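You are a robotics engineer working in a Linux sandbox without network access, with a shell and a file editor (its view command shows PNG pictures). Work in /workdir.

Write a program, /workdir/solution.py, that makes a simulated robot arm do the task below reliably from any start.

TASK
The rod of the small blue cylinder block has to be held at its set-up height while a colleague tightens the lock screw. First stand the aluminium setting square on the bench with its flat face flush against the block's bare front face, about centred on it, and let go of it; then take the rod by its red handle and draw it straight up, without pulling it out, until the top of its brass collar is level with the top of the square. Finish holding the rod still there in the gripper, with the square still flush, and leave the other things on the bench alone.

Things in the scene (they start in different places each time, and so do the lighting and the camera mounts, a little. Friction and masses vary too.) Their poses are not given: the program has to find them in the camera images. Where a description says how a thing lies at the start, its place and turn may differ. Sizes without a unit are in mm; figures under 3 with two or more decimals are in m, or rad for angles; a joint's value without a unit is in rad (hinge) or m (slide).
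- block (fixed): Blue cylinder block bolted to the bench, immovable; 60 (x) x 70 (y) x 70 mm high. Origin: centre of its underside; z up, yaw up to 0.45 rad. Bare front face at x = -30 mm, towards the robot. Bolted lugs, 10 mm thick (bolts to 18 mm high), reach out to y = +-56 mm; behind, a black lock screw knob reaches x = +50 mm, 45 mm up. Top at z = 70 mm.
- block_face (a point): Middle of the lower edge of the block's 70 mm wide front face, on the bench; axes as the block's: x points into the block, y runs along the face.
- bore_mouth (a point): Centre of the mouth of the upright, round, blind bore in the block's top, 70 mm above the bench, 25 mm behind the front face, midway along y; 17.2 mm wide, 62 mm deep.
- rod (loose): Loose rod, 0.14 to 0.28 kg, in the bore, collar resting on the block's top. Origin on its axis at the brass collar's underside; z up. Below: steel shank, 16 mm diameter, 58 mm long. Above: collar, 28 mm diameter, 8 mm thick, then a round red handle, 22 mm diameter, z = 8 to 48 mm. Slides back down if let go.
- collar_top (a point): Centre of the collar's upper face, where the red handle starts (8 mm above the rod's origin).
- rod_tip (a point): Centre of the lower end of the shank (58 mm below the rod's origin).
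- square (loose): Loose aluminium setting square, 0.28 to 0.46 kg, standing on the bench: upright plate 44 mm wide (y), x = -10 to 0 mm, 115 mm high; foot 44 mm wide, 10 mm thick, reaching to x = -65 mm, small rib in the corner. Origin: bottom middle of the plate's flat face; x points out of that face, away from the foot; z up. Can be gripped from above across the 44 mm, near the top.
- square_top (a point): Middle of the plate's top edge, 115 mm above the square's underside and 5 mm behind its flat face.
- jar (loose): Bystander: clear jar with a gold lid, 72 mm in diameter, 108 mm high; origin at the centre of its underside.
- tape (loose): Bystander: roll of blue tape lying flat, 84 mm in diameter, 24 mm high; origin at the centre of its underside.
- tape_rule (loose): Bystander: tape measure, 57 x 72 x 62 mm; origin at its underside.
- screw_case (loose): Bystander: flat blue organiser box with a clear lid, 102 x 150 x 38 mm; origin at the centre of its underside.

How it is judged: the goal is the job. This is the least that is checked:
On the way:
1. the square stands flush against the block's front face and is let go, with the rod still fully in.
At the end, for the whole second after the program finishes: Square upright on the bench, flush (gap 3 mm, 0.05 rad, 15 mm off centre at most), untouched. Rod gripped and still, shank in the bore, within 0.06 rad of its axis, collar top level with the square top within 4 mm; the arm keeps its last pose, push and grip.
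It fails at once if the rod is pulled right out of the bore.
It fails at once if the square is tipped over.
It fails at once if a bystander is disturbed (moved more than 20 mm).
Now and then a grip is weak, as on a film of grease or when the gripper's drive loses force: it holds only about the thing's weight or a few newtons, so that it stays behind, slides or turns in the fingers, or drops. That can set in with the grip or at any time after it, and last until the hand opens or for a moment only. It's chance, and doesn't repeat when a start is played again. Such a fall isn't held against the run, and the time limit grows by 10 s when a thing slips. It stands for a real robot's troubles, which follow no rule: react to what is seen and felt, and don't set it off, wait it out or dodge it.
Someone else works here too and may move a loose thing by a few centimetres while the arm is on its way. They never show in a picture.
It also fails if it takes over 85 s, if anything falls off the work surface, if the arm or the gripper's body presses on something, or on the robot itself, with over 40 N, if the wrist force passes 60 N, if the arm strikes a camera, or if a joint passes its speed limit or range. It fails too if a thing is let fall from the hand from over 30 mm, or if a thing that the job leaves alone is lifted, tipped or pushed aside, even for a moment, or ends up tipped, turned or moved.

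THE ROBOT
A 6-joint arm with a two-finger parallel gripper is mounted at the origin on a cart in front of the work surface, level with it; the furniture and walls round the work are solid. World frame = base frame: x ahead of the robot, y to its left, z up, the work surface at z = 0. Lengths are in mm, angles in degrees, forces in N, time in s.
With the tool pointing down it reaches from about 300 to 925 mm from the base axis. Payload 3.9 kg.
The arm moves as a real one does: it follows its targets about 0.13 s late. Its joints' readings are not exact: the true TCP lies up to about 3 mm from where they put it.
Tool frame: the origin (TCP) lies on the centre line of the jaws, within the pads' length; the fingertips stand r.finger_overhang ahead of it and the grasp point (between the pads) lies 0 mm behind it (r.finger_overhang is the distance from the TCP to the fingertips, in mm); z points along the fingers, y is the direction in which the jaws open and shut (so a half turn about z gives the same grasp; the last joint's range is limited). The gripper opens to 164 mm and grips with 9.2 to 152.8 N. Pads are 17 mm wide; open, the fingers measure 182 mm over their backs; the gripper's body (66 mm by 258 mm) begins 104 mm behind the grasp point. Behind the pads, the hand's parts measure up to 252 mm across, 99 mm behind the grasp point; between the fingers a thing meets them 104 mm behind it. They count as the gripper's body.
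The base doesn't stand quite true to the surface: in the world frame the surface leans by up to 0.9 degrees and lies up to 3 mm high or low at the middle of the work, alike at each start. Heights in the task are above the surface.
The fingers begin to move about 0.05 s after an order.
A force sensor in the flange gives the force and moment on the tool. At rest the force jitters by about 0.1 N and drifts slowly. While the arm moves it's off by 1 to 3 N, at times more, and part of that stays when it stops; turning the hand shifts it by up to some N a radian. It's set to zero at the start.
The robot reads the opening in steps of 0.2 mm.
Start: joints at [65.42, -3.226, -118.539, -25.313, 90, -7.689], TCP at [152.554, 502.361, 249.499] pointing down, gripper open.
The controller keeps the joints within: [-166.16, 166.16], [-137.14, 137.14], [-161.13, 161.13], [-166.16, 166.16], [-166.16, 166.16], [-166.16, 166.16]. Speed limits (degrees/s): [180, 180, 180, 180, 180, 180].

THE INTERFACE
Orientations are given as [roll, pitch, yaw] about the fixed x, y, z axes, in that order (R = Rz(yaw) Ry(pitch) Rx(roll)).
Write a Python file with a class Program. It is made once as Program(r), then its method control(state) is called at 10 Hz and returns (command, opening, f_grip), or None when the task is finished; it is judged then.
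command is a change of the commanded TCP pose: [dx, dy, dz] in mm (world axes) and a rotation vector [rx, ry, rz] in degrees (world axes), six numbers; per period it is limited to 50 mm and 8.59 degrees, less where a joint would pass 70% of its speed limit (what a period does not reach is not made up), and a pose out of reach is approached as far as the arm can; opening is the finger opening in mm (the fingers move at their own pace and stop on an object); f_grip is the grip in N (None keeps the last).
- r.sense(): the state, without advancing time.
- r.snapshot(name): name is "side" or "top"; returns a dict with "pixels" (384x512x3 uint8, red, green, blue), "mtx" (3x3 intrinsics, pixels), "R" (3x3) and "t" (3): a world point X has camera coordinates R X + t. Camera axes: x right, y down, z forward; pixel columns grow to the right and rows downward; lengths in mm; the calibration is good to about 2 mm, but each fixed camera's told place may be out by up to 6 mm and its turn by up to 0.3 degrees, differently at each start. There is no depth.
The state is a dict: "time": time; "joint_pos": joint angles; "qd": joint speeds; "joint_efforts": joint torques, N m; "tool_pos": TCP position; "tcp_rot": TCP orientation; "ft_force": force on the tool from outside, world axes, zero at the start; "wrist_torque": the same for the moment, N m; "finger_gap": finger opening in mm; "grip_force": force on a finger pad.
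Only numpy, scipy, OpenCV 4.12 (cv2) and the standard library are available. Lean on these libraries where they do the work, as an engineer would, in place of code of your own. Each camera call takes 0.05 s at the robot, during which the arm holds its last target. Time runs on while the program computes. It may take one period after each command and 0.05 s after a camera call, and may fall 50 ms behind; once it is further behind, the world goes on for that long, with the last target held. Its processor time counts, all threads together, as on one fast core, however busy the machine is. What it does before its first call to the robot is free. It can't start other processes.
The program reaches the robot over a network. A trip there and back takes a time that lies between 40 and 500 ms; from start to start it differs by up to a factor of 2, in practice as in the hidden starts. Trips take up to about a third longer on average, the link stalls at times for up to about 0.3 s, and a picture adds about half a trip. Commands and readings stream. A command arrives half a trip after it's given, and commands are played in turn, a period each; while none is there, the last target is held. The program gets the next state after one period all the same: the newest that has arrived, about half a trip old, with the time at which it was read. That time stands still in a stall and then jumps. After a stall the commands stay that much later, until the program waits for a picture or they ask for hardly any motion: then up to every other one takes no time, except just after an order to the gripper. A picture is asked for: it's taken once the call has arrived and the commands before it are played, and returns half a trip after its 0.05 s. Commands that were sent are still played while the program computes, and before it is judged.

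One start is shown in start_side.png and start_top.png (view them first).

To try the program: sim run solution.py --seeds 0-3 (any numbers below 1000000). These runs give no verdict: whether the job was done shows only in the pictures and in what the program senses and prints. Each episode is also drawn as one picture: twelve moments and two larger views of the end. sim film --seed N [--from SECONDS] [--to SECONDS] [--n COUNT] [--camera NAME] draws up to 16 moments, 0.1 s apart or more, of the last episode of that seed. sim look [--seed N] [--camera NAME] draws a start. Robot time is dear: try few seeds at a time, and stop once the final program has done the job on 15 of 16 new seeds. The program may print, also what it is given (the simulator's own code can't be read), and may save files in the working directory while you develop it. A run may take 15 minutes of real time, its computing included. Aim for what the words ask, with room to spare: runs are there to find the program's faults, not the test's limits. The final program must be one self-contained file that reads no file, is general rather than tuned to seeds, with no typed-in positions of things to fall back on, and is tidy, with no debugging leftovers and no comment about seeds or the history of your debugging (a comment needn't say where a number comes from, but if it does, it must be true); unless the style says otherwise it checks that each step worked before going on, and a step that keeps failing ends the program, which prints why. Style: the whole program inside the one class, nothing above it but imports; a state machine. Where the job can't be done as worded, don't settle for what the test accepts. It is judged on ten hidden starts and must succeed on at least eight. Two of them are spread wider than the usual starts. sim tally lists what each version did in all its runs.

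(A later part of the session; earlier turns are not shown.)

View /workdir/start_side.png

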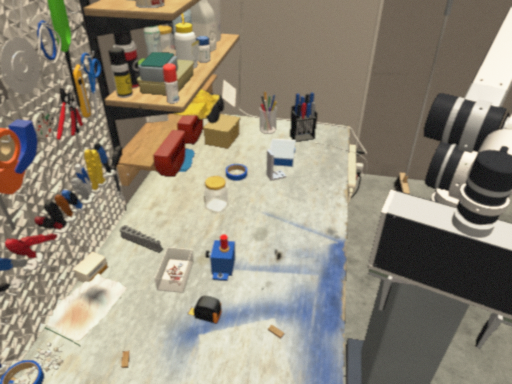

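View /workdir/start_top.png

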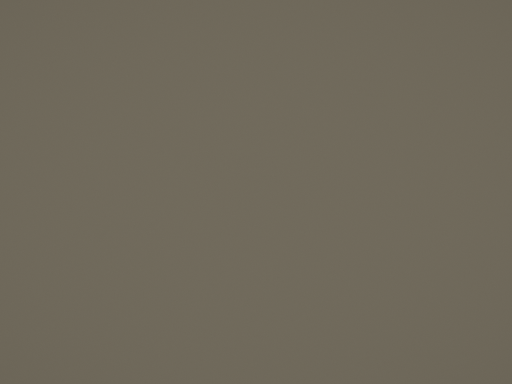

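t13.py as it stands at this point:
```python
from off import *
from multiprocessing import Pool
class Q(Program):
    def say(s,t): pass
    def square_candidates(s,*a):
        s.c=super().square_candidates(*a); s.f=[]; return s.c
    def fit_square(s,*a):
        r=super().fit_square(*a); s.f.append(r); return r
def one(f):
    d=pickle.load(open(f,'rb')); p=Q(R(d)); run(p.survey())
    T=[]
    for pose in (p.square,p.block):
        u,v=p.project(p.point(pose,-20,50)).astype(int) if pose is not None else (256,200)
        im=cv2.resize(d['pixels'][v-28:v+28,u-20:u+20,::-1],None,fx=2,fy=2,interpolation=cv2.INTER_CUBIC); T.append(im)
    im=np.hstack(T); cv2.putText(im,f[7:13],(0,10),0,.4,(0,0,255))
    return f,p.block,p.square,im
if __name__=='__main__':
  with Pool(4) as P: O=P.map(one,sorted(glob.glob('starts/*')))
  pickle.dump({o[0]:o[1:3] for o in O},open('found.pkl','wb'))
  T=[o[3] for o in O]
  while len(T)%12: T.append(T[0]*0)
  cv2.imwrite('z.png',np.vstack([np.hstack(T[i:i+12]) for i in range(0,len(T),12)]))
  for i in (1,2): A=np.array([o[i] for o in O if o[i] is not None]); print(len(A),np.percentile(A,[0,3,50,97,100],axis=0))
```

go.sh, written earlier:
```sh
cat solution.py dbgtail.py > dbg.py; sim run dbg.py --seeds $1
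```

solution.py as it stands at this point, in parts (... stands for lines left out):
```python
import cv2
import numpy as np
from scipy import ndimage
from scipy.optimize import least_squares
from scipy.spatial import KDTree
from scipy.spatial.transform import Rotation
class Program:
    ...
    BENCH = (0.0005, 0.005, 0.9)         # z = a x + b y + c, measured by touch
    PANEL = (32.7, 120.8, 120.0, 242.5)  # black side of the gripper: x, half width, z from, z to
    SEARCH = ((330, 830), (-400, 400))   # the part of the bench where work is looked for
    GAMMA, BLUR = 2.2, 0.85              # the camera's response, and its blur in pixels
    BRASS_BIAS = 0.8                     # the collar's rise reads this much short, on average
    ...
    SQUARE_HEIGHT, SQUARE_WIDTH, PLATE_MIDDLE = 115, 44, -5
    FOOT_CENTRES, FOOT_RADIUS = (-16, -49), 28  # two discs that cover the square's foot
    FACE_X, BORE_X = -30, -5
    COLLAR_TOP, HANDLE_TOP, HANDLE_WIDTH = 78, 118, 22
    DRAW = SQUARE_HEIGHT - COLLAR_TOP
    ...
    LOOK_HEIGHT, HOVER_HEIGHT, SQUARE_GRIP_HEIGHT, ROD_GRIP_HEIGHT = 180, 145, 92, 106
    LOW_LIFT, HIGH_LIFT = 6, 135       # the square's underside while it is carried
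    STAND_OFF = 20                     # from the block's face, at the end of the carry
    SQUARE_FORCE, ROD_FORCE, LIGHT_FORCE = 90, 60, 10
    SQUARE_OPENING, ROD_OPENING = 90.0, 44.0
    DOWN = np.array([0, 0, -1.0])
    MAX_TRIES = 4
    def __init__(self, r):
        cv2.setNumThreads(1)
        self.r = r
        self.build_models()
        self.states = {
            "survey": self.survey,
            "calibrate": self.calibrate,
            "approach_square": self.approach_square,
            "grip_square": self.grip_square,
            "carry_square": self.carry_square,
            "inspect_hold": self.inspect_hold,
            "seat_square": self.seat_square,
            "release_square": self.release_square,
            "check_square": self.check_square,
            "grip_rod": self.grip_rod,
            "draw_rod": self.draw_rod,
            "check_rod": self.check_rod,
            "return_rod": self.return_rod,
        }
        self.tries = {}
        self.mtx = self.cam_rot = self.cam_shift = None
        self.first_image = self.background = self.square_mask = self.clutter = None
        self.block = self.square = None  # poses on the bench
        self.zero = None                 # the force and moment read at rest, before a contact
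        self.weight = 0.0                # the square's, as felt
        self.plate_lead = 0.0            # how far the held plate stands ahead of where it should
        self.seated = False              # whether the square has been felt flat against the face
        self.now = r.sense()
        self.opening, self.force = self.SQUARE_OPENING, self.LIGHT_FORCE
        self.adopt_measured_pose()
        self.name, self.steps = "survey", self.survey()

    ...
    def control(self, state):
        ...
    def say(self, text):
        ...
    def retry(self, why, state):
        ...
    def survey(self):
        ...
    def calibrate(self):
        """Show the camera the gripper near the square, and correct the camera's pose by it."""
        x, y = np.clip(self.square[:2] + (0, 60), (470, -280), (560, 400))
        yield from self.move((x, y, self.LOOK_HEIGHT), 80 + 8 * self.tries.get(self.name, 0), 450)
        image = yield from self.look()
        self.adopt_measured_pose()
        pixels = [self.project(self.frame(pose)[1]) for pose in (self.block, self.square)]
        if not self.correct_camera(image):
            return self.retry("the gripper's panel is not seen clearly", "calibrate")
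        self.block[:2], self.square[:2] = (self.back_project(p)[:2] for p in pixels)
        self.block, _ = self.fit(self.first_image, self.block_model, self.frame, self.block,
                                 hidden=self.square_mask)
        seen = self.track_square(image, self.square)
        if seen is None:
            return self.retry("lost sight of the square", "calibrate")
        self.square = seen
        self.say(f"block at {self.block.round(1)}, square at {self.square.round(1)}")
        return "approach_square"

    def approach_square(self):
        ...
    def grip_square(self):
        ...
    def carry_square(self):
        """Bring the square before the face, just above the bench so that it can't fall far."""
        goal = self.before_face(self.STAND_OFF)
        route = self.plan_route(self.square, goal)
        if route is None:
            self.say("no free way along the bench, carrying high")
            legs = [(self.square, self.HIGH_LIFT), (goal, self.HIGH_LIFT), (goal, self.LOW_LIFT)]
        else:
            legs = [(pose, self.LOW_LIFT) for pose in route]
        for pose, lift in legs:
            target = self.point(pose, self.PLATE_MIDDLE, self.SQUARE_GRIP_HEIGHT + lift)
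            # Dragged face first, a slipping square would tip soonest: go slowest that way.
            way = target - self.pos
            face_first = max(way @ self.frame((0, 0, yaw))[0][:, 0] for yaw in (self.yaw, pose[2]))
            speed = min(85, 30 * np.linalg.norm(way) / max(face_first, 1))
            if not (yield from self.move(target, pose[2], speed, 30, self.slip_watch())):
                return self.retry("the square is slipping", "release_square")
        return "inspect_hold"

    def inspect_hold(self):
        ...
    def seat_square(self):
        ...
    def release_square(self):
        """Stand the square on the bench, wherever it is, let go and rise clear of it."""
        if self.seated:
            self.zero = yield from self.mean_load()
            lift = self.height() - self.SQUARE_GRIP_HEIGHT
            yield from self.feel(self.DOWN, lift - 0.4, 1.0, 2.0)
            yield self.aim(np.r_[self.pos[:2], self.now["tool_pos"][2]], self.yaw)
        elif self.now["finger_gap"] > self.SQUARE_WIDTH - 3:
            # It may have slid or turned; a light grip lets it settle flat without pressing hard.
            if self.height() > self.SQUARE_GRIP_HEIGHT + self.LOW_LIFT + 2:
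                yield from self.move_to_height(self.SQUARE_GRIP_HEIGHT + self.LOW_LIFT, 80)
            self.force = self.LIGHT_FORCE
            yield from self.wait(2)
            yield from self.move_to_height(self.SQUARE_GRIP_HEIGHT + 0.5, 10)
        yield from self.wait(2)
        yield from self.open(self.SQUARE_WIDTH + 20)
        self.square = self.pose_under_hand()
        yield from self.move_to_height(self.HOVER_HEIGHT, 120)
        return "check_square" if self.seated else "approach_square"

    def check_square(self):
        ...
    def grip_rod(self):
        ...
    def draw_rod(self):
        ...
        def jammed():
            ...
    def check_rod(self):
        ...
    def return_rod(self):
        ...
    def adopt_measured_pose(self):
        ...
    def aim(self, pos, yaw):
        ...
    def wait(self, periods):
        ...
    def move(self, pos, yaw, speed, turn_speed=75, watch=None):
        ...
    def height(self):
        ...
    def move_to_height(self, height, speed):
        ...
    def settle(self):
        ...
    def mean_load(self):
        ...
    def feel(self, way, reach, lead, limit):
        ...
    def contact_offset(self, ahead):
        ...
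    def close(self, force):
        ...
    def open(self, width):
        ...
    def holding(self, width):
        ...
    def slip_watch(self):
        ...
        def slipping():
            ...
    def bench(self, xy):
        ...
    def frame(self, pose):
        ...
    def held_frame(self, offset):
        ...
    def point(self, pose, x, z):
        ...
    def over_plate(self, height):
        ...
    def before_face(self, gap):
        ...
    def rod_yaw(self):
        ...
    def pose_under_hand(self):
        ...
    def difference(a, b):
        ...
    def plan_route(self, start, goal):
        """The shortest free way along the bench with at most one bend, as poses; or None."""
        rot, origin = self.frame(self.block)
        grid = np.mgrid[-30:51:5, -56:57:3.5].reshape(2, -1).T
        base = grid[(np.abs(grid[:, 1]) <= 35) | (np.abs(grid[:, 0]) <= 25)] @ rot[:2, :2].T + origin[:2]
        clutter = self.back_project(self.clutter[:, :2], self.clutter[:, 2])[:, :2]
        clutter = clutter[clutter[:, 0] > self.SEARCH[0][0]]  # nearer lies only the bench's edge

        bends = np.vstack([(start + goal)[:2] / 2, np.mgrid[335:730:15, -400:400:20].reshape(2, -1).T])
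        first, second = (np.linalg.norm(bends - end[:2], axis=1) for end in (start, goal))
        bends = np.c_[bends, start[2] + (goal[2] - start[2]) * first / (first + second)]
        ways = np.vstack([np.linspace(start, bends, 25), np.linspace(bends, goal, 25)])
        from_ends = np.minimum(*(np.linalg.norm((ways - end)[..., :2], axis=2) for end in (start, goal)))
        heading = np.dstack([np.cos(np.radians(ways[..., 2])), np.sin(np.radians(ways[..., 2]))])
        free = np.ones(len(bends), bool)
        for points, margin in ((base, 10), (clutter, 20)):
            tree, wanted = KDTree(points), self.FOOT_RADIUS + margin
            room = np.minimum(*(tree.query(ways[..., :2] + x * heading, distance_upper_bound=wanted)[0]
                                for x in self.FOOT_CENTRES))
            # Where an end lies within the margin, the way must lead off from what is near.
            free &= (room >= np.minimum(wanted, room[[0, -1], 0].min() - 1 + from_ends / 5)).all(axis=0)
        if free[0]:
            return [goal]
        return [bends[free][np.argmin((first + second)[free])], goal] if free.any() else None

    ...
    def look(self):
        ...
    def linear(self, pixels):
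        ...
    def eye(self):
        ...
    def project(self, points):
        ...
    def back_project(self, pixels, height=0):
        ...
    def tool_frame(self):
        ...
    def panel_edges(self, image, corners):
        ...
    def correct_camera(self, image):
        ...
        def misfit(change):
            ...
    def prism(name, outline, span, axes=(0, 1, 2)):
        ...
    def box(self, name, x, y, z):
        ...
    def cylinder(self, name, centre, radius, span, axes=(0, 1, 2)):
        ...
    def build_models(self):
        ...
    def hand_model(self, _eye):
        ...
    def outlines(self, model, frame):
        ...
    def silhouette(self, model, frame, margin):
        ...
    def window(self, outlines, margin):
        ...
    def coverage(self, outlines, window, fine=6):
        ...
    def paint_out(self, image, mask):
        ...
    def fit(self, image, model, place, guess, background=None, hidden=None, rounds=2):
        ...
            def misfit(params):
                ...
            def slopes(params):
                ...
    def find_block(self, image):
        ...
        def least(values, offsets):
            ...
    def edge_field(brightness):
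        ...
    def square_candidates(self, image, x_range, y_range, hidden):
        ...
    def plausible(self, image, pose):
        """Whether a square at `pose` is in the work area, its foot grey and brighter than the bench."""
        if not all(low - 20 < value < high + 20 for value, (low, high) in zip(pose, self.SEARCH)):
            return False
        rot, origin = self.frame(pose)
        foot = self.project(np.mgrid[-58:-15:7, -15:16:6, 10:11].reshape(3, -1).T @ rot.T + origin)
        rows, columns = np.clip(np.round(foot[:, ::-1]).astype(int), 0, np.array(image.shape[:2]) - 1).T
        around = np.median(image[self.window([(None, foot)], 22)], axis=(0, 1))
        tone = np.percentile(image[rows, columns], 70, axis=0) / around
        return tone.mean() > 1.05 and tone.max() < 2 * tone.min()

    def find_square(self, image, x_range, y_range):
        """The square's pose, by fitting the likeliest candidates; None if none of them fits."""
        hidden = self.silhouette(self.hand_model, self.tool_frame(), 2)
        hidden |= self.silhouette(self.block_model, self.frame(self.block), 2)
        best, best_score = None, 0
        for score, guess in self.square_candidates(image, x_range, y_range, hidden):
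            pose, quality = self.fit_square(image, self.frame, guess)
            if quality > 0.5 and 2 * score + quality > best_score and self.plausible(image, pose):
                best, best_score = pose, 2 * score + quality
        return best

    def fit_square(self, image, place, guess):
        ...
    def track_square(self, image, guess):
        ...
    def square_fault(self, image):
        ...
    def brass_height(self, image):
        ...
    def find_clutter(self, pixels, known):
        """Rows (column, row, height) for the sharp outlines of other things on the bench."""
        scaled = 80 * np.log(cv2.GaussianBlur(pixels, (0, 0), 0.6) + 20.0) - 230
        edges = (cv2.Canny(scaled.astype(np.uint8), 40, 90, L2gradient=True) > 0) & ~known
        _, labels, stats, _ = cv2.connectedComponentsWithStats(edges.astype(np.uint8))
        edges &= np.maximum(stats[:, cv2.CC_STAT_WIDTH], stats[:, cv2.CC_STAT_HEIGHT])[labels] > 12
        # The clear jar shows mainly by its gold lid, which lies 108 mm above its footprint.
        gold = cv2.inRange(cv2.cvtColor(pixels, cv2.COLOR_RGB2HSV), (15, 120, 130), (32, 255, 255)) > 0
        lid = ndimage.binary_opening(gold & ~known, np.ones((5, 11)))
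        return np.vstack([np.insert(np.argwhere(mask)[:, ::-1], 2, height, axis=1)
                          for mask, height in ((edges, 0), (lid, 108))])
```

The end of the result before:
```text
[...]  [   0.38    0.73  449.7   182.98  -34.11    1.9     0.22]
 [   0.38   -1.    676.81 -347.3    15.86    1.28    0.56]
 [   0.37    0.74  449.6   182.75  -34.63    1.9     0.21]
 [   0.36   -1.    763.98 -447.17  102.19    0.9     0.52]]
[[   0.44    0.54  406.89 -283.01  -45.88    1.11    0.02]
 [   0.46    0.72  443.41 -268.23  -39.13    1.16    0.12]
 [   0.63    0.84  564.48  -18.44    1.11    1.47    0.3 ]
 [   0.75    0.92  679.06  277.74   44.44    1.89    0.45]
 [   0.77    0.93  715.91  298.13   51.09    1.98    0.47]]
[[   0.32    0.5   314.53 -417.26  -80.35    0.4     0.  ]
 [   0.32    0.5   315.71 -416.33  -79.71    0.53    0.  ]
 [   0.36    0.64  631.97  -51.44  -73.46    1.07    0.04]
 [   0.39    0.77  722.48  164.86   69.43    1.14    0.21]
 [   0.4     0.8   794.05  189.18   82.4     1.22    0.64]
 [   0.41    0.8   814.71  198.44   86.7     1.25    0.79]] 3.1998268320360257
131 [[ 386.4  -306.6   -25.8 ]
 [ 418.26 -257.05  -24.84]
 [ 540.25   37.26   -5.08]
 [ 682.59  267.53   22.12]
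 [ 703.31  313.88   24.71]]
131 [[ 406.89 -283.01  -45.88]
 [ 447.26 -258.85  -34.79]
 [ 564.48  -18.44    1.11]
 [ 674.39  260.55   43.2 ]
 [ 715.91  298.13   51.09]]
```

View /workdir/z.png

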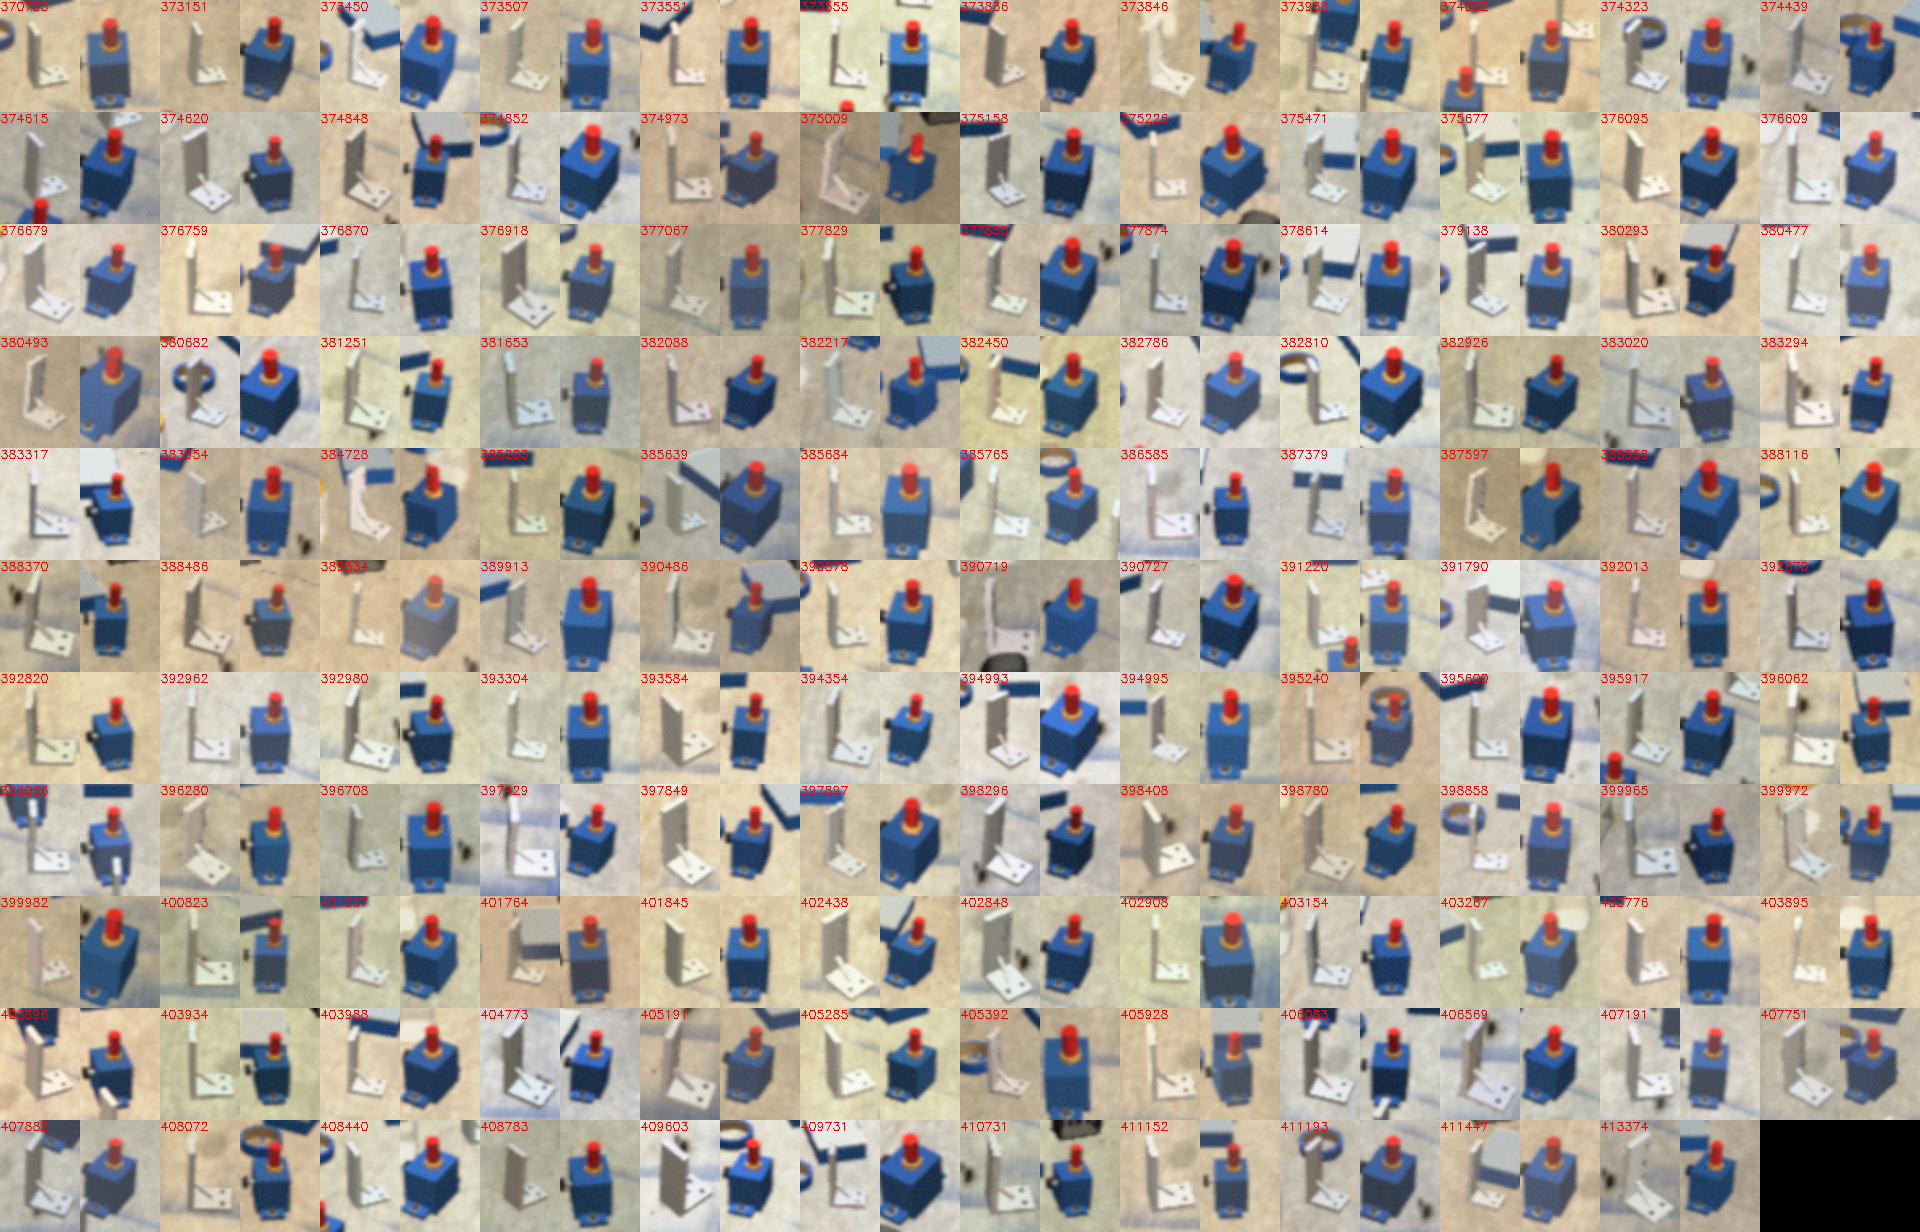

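```bash
cd /workdir; sed -i 's/quality > 0.5 and 2 \* score + quality > best_score/quality > 0.4 and 3 * score + quality > best_score/; s/best, best_score = pose, 2 \* score/best, best_score = pose, 3 * score/; s/tone.mean() > 1.05/tone.mean() > 1.03/' solution.py
cat > t16.py <<'E'
from t13 import *
def one(f):
    log,sh,k=pickle.load(open(f,'rb')); out=[]
    if '399972' in f: return out
    p=Program(R(sh[0][2])); p.say=lambda t:0; run(p.survey()); p.__dict__.update(k); rng=np.random.default_rng(1)
    for name in ('approach_square','check_square','check_rod','inspect_hold'):
        S=[x for x in sh if x[0]==name]
        if not S: continue
        _,st,d=S[0]; p.now=st; im=p.linear(d['pixels'])
        if name=='inspect_hold': out.append((f,name,p.fit_square(im,p.held_frame,(0,0,0))[1],np.zeros(3))); continue
        p.pos,p.yaw=st['tool_pos'],st['tcp_rot'][2]
        g=p.pose_under_hand() if name[0]=='a' else p.before_face(0)
        q,kk=p.fit_square(im,p.frame,g); a=rng.uniform(0,7)
        r=p.track_square(im,g+[35*np.cos(a),35*np.sin(a),10]); out.append((f,name,kk,None if r is None else r-q))
    return out
def two(f):
    d=pickle.load(open(f,'rb')); p=Q(R(d)); run(p.survey()); route=p.plan_route(p.square,p.before_face(20))
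    im=cv2.resize(d['pixels'][...,::-1],None,fx=1,fy=1)
    if route: cv2.polylines(im,[(p.project(np.array([p.point(x,-32,0) for x in [p.square]+route]))).astype(np.int32)],False,(0,160,0),1)
    else:
        for u,v in p.project(p.back_project(p.clutter[:,:2],p.clutter[:,2])): cv2.circle(im,(int(u),int(v)),0,(0,0,255))
    F=pickle.load(open('found.pkl','rb'))[f][1]
    return f,route,im[130:330,180:350],np.abs(F-p.square).max(),p.brass_height(p.first_image)
with Pool(4) as P:
    O=sum(P.map(one,sorted(glob.glob('logs/*')+glob.glob('old/*'))),[])
    for n in ('approach_square','check_square','check_rod','inspect_hold'): print(n,np.percentile([o[2] for o in O if o[1]==n],[0,10,50]))
    for o in O:
        if o[3] is None or np.abs(o[3]).max()>2: print(o)
    O=P.map(two,sorted(glob.glob('starts/*')))
print([o[0] for o in O if o[1] is None],max(o[3] for o in O),np.percentile([o[4] for o in O],[0,5,50,95,100]))
T=[o[2] for o in O]+[O[0][2]*0]
cv2.imwrite('z.png',np.vstack([np.hstack(T[i:i+12]) for i in range(0,132,12)]))
E
OMP_NUM_THREADS=1 python3 t16.py
```

View /workdir/z.png

```text
approach_square [0.62 0.69 0.76]
check_square [0.69 0.73 0.78]
check_rod [0.67 0.72 0.76]
inspect_hold [0.74 0.75 0.82]
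('old/374848.pkl', 'check_square', np.float64(0.7163825326471975), array([0.24, 2.99, 4.7 ]))
('old/374848.pkl', 'check_rod', np.float64(0.7138112647545627), array([0.33, 2.51, 4.27]))
('old/381653.pkl', 'approach_square', np.float64(0.7008407382752744), array([  2.11,  -6.1 , -11.06]))
['starts/373507.pkl', 'starts/374615.pkl', 'starts/388486.pkl', 'starts/392980.pkl', 'starts/397429.pkl', 'starts/399982.pkl', 'starts/403776.pkl'] 0.0 [75.56 77.77 79.13 79.84 80.7 ]
```

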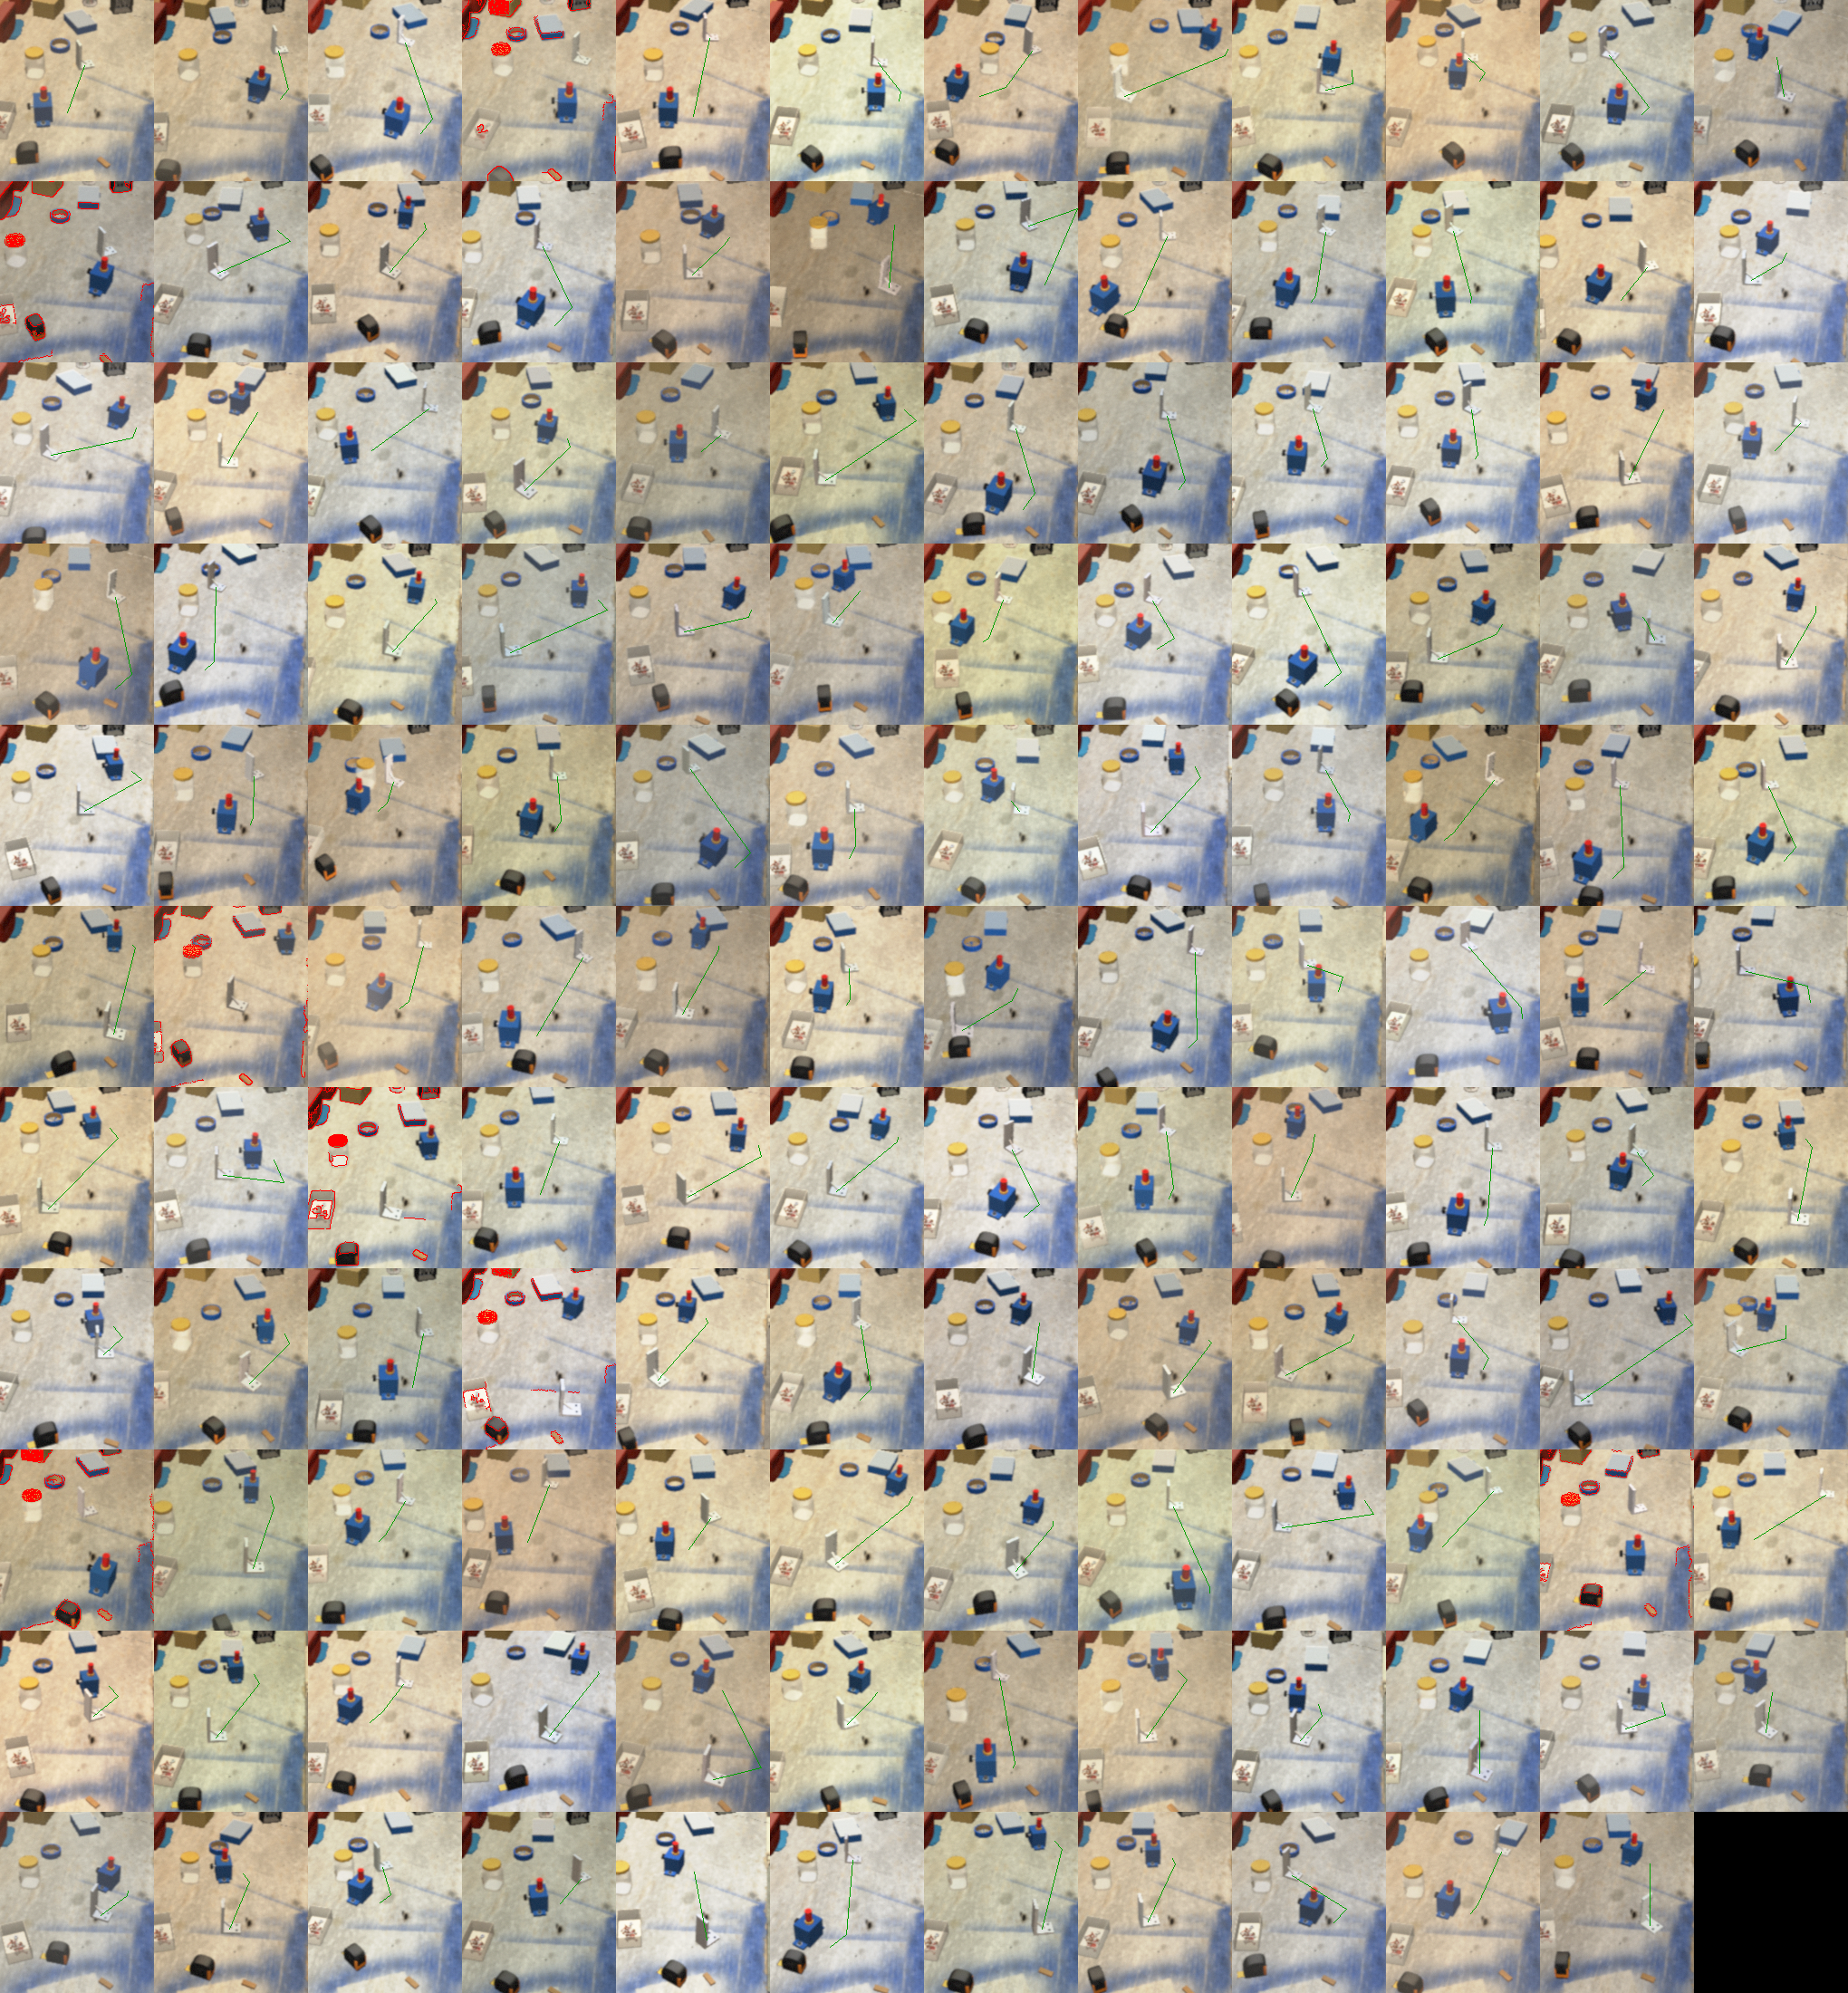

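```bash
cd /workdir; cat > t17.py <<'E'
from t13 import *
def two(f):
    d=pickle.load(open(f,'rb')); p=Q(R(d)); run(p.survey()); return f,p.brass_height(p.first_image),p.block,cv2.resize(d['pixels'][p.window(p.outlines(p.block_model,p.frame(p.block)),3)][...,::-1],(300,400),interpolation=cv2.INTER_CUBIC)
for k in '373507 374615 388486 399982 403776 375158'.split():
    d=pickle.load(open('starts/%s.pkl'%k,'rb')); p=Q(R(d)); run(p.survey()); g=p.before_face(20)
    c=p.back_project(p.clutter[:,:2],p.clutter[:,2]); c=c[c[:,0]>330]; dist=np.hypot(*(c[:,:2]-(g[:2]+p.square[:2])/2).T)
    print(k,p.square,g,p.plan_route(p.square,g),c[np.argsort(dist)[:2]].tolist()); p.clutter=p.clutter[p.clutter[:,1]<130]; print('   noclutter',p.plan_route(p.square,g))
with Pool(4) as P: O=sorted(P.map(two,sorted(glob.glob('starts/*'))),key=lambda o:o[1])
for o in O[:6]: print(o[:3])
cv2.imwrite('z.png',np.hstack([o[3] for o in O[:6]]))
E
OMP_NUM_THREADS=1 python3 t17.py
```

View /workdir/z.png

```text
373507 [ 462.1  -159.63  -18.58] [402.99 127.     8.17] None [[331.700181736915, 78.72659535656135, 1.4594830676513766], [331.4942510942553, 83.15114180549449, 1.4815028345747123]]
   noclutter [array([395.  , 100.  ,   5.62]), array([402.99, 127.  ,   8.17])]
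374615 [498.97 -50.21  37.42] [418.65 117.99 -12.9 ] None [[330.6796533833085, 103.09287338147453, 1.5808041935990786], [330.37268240535, 107.41930391452638, 1.60228286077529]]
   noclutter [array([380.  ,  60.  ,   2.22]), array([418.65, 117.99, -12.9 ])]
388486 [547.72 103.68  -8.71] [ 338.03 -298.27   14.7 ] None [[551.5269890912899, -317.201660164156, -0.41024480627504545], [555.3400676303114, -316.2441870366474, -0.4035509013681349]]
   noclutter None
399982 [563.05 -75.89  32.89] [394.09 264.5  -17.09] None [[339.4026811165891, 81.40866216915242, 1.4767446514041467], [336.1878173514423, 89.89322741377907, 1.5175600457446308]]
   noclutter [array([350.  , 200.  ,  -7.94]), array([394.09, 264.5 , -17.09])]
403776 [ 513.55 -101.38   29.82] [414.4  161.4    9.16] None [[330.6738971049992, 87.67738103066563, 1.5037238537058784], [330.5590804703361, 92.14143111816713, 1.5259866958260773]]
   noclutter [array([410.  , 140.  ,  10.75]), array([414.4 , 161.4 ,   9.16])]
375158 [ 531.42 -213.82  -45.4 ] [441.79 125.65  -4.7 ] [array([ 350.  , -380.  ,  -32.22]), array([441.79, 125.65,  -4.7 ])] [[334.7783266297615, 79.32423036390196, 1.4640103151344874], [331.832015854079, 78.72023423767894, 1.4595171791155508]]
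   noclutter [array([425.  ,  80.  , -10.18]), array([441.79, 125.65,  -4.7 ])]
('starts/375009.pkl', np.float64(75.56264435403754), array([ 510.96, -287.25,  -23.4 ]))
('starts/382217.pkl', np.float64(77.06139595418239), array([ 615.26, -189.62,  -25.36]))
('starts/384728.pkl', np.float64(77.13641401761595), array([647.77,  37.26, -15.99]))
('starts/373846.pkl', np.float64(77.18418961363267), array([ 403.23, -264.08,  -19.23]))
('starts/390719.pkl', np.float64(77.47800543465875), array([565.99,  -5.78, -19.81]))
('starts/390486.pkl', np.float64(77.55133479579519), array([ 567.25, -256.27,  -10.31]))
```

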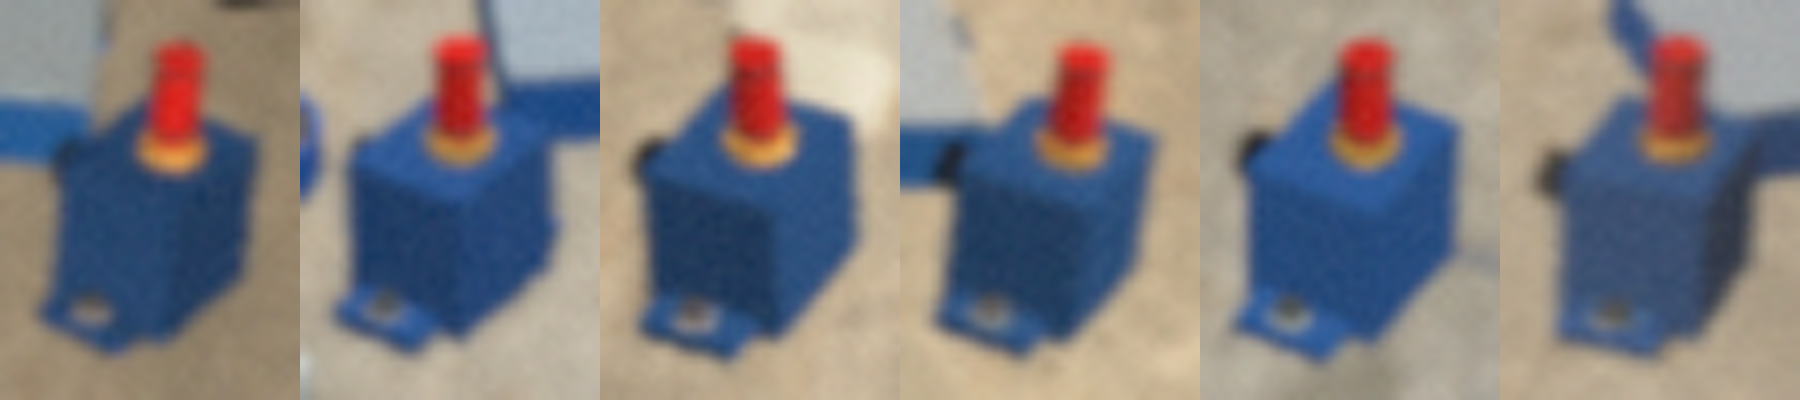

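```bash
cd /workdir; python3 - <<'E'
t=open('solution.py').read()
def rep(a,b):
    global t
    assert a in t,a
    t=t.replace(a,b)
rep("clutter = clutter[clutter[:, 0] > self.SEARCH[0][0]]  # nearer lies only the bench's edge","clutter = clutter[clutter[:, 0] > 360]  # nearer outlines are the bench's edge and its paint")
rep("""        bends = np.vstack([(start + goal)[:2] / 2, np.mgrid[335:730:15, -400:400:20].reshape(2, -1).T])
""","""        bends = np.mgrid[305:730:15, -400:400:20].reshape(2, -1).T
        bends = np.vstack([(start + goal)[:2] / 2, bends[np.hypot(*bends.T) > 330]])
""")
rep("""        scaled = 80 * np.log(cv2.GaussianBlur(pixels, (0, 0), 0.6) + 20.0) - 230
""","""        others = cv2.inpaint(pixels, known.astype(np.uint8), 2, cv2.INPAINT_TELEA)
        scaled = 80 * np.log(cv2.GaussianBlur(others, (0, 0), 0.6) + 20.0) - 230
""")
rep("""        self.say(f"block at {self.block.round(1)}, square at {self.square.round(1)}")""","""        self.say("block at ({:.0f}, {:.0f}, {:.0f}), square at ({:.0f}, {:.0f}, {:.0f})"
                 .format(*self.block, *self.square))""")
open('solution.py','w').write(t)
E
OMP_NUM_THREADS=1 python3 t16.py | tail -1; sim run solution.py --seeds 106
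```

```text
[] 0.0 [75.56 77.77 79.13 79.84 80.7 ]
seed 106: ran (49.02 s, 1.94 s of it while the program computed)
  peaks (forces smoothed over 0.04 s; joint_speed as a share of its limit): {'wrist_N': 10.32, 'joint_speed': 0.37}
  printed:
      5.5 s calibrate: block at (621, -133, -2), square at (715, 46, -26)
     31.7 s check_square: the square is flush: gap 1.0 mm, 0.7 mm off centre, skew 1.1 deg
     38.0 s check_rod: the square is flush: gap 1.0 mm, 0.8 mm off centre, skew 0.9 deg
     38.9 s check_rod: the collar is seen -36.0 mm from level
     38.9 s check_rod: the rod has slipped
     46.6 s check_rod: the square is flush: gap 1.1 mm, 0.8 mm off centre, skew 1.0 deg
     47.5 s check_rod: the collar is seen +0.3 mm from level
     47.5 s done: the rod is held level with the square
seed 106 drawn, picture: /workdir/pics/film_163_106.png
1 run
```

```bash
cd /workdir; sim run solution.py --seeds 1000-1007 | grep -v -e printed
```

```text
seed 1000: ran (39.08 s, 1.99 s of it while the program computed)
  peaks (forces smoothed over 0.04 s; joint_speed as a share of its limit): {'wrist_N': 9.94, 'joint_speed': 0.36}; upsets: ['square was moved 30 mm at 3.2 s']
      4.5 s calibrate: block at (603, -305, -16), square at (458, 147, 12)
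     31.6 s check_square: the square is flush: gap 0.9 mm, 0.0 mm off centre, skew -0.1 deg
     36.7 s check_rod: the square is flush: gap 0.9 mm, 0.2 mm off centre, skew 0.1 deg
     37.5 s check_rod: the collar is seen +0.5 mm from level
     37.5 s done: the rod is held level with the square
seed 1001: ran (41.02 s, 2.32 s of it while the program computed)
  peaks (forces smoothed over 0.04 s; joint_speed as a share of its limit): {'wrist_N': 13.55, 'joint_speed': 0.44}; upsets: ['square was moved 31 mm at 4.8 s']
      5.8 s calibrate: block at (560, 154, 18), square at (398, -269, -53)
     33.7 s check_square: the square is flush: gap -0.1 mm, -1.4 mm off centre, skew 1.9 deg
     38.7 s check_rod: the square is flush: gap -0.0 mm, -1.3 mm off centre, skew 1.8 deg
     39.5 s check_rod: the collar is seen -0.3 mm from level
     39.5 s done: the rod is held level with the square
seed 1002: ran (37.08 s, 2.08 s of it while the program computed)
  peaks (forces smoothed over 0.04 s; joint_speed as a share of its limit): {'wrist_N': 8.19, 'joint_speed': 0.38}
      5.5 s calibrate: block at (569, -169, -6), square at (581, 45, -42)
     29.3 s check_square: the square is flush: gap 1.5 mm, 0.1 mm off centre, skew 0.2 deg
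     34.6 s check_rod: the square is flush: gap 1.6 mm, -0.1 mm off centre, skew 0.3 deg
     35.5 s check_rod: the collar is seen +0.8 mm from level
     35.5 s done: the rod is held level with the square
seed 1003: ran (39.43 s, 3.7 s of it while the program computed)
  peaks (forces smoothed over 0.04 s; joint_speed as a share of its limit): {'wrist_N': 12.58, 'joint_speed': 0.39}; upsets: ['square was moved 34 mm at 5.2 s']
      6.6 s calibrate: block at (574, 82, 8), square at (556, 4, 7)
     31.2 s check_square: the square is flush: gap -0.6 mm, 1.5 mm off centre, skew -0.7 deg
     36.8 s check_rod: the square is flush: gap -0.6 mm, 1.6 mm off centre, skew -0.7 deg
     37.8 s check_rod: the collar is seen +1.6 mm from level
     37.8 s done: the rod is held level with the square
seed 1004: ran (37.97 s, 2.91 s of it while the program computed)
  peaks (forces smoothed over 0.04 s; joint_speed as a share of its limit): {'wrist_N': 12.34, 'joint_speed': 0.38}; upsets: ['square was moved 32 mm at 4.5 s']
      5.7 s calibrate: block at (610, 172, -7), square at (469, -159, -16)
     30.7 s check_square: the square is flush: gap 0.7 mm, -0.2 mm off centre, skew 1.0 deg
     35.7 s check_rod: the square is flush: gap 0.7 mm, -0.2 mm off centre, skew 1.0 deg
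     36.5 s check_rod: the collar is seen +0.4 mm from level
     36.5 s done: the rod is held level with the square
seed 1005: ran (46.39 s, 2.49 s of it while the program computed)
  peaks (forces smoothed over 0.04 s; joint_speed as a share of its limit): {'wrist_N': 6.76, 'joint_speed': 0.38}
      6.1 s calibrate: block at (587, 279, 7), square at (630, -209, -10)
     31.5 s check_square: the square is flush: gap 1.0 mm, 0.8 mm off centre, skew 0.6 deg
     36.7 s check_rod: the square is flush: gap 1.0 mm, 0.8 mm off centre, skew 0.6 deg
     37.5 s check_rod: the collar is seen -36.2 mm from level
     37.5 s check_rod: the rod has slipped
     44.0 s check_rod: the square is flush: gap 0.9 mm, 0.7 mm off centre, skew 0.6 deg
     44.9 s check_rod: the collar is seen +0.9 mm from level
     44.9 s done: the rod is held level with the square
seed 1006: ran (38.84 s, 2.47 s of it while the program computed)
  peaks (forces smoothed over 0.04 s; joint_speed as a share of its limit): {'wrist_N': 18.69, 'joint_speed': 0.37}; upsets: ['square was moved 27 mm at 3.7 s']
      4.8 s calibrate: block at (499, -243, -14), square at (505, 154, -14)
     30.2 s check_square: the square is flush: gap 1.2 mm, 1.0 mm off centre, skew -1.0 deg
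     36.4 s check_rod: the square is flush: gap 1.3 mm, 0.8 mm off centre, skew -0.5 deg
     37.3 s check_rod: the collar is seen -0.1 mm from level
     37.3 s done: the rod is held level with the square
seed 1007: ran (17.97 s, 6.28 s of it while the program computed)
  peaks (forces smoothed over 0.04 s; joint_speed as a share of its limit): {'wrist_N': 1.86, 'joint_speed': 0.39}; upsets: ['square was moved 19 mm at 4.8 s']
      5.9 s calibrate: block at (639, -50, -16), square at (612, 316, 38)
      8.5 s approach_square: the square has moved by 19 mm
     11.1 s approach_square: the square has moved by 8 mm
     13.9 s approach_square: the square has moved by 5 mm
     16.0 s approach_square: giving up after 4 tries: the square has moved by 10 mm
seed 1000 drawn, picture: /workdir/pics/film_171_1000.png
seed 1001 drawn, picture: /workdir/pics/film_171_1001.png
seed 1002 drawn, picture: /workdir/pics/film_171_1002.png
seed 1003 drawn, picture: /workdir/pics/film_171_1003.png
seed 1004 drawn, picture: /workdir/pics/film_171_1004.png
seed 1005 drawn, picture: /workdir/pics/film_171_1005.png
seed 1006 drawn, picture: /workdir/pics/film_171_1006.png
seed 1007 drawn, picture: /workdir/pics/film_171_1007.png
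8 run
```

```bash
cd /workdir; mv logs/* old/; sh go.sh 1007 | grep -v printed; cat > t18.py <<'E'
from t13 import *
log,sh,k=pickle.load(open(glob.glob('logs/*')[0],'rb'))
p=Program(R(sh[0][2])); run(p.survey()); print(p.square); p.__dict__.update(k); T=[]
u,v=p.project(p.point(p.square,-20,60)).astype(int); sl=np.s_[v-50:v+40,u-35:u+35]
for n,st,d in sh[:4]:
    p.now=st; h=p.silhouette(p.hand_model,p.tool_frame(),2); I=d['pixels'][sl][...,::-1]
    T.append(np.vstack([cv2.resize(J,None,fx=6,fy=6,interpolation=cv2.INTER_CUBIC) for J in (I,np.where(h[sl][...,None],I//2,I))]))
cv2.imwrite('z.png',np.hstack(T))
E
python3 t18.py
```

View /workdir/z.png

```text
seed 1007: ran (17.92 s, 6.03 s of it while the program computed)
  peaks (forces smoothed over 0.04 s; joint_speed as a share of its limit): {'wrist_N': 1.86, 'joint_speed': 0.39}; upsets: ['square was moved 19 mm at 4.0 s']
       fit calibrate [608.9 313.3   1. ] 0.47
       fit calibrate [467.  171.3   2.5] -0.1
       fit calibrate [605.5 335.1  -4.7] 0.43
       fit calibrate [610.8 323.5  40.5] 0.64
       fit calibrate [526.9 130.4 -74. ] 0.2
       fit calibrate [595.3 135.5 -79.3] 0.27
      5.1 s calibrate: block at (639, -50, -16), square at (611, 324, 41)
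       fit approach_square [606.7 333.4  40.3] 0.55
       fit approach_square [596.2 200.5  12.6] 0.02
       fit approach_square [605.5 168.8 -12.8] 0.25
       fit approach_square [605.7 334.4  -5.7] 0.42
       fit approach_square [554.9 134.5 -58.7] -0.04
       fit approach_square [675.9 346.4 -83.7] -2.88
      8.1 s approach_square: the square has moved by 12 mm
    log 399600
       fit approach_square [605.7 334.4  -5.7] 0.44
       fit approach_square [605.8 334.   -5.2] 0.43
       fit approach_square [557.1 272.6 -79.8] -0.03
       fit approach_square [657.7 367.2  80.9] -2.15
       fit approach_square [608.2 313.    2.5] 0.52
     11.0 s approach_square: the square has moved by 9 mm
       fit approach_square [603.8 325.3  55.7] 0.52
       fit approach_square [605.4 335.3  -4.6] 0.42
       fit approach_square [609.8 323.9  36.5] 0.62
       fit approach_square [575.3 192.9   7.8] 0.19
       fit approach_square [555.5 184.8  19.5] 0.36
       fit approach_square [557.4 150.3 -75. ] 0.35
     14.0 s approach_square: the square has moved by 6 mm
       fit approach_square [606.9 333.6  40. ] 0.55
       fit approach_square [598.6 202.9  14.3] -0.33
       fit approach_square [605.7 334.   -5.1] 0.42
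       fit approach_square [605.2 165.6 -13.1] 0.02
       fit approach_square [564.3 136.2 -47.8] -0.22
       fit approach_square [673.5 346.1 -83.2] -4.28
     16.0 s approach_square: giving up after 4 tries: the square has moved by 11 mm
    log 399600
seed 1007 drawn, picture: /workdir/pics/film_172_1007.png
1 run
[598.98 306.78  -7.17]
```

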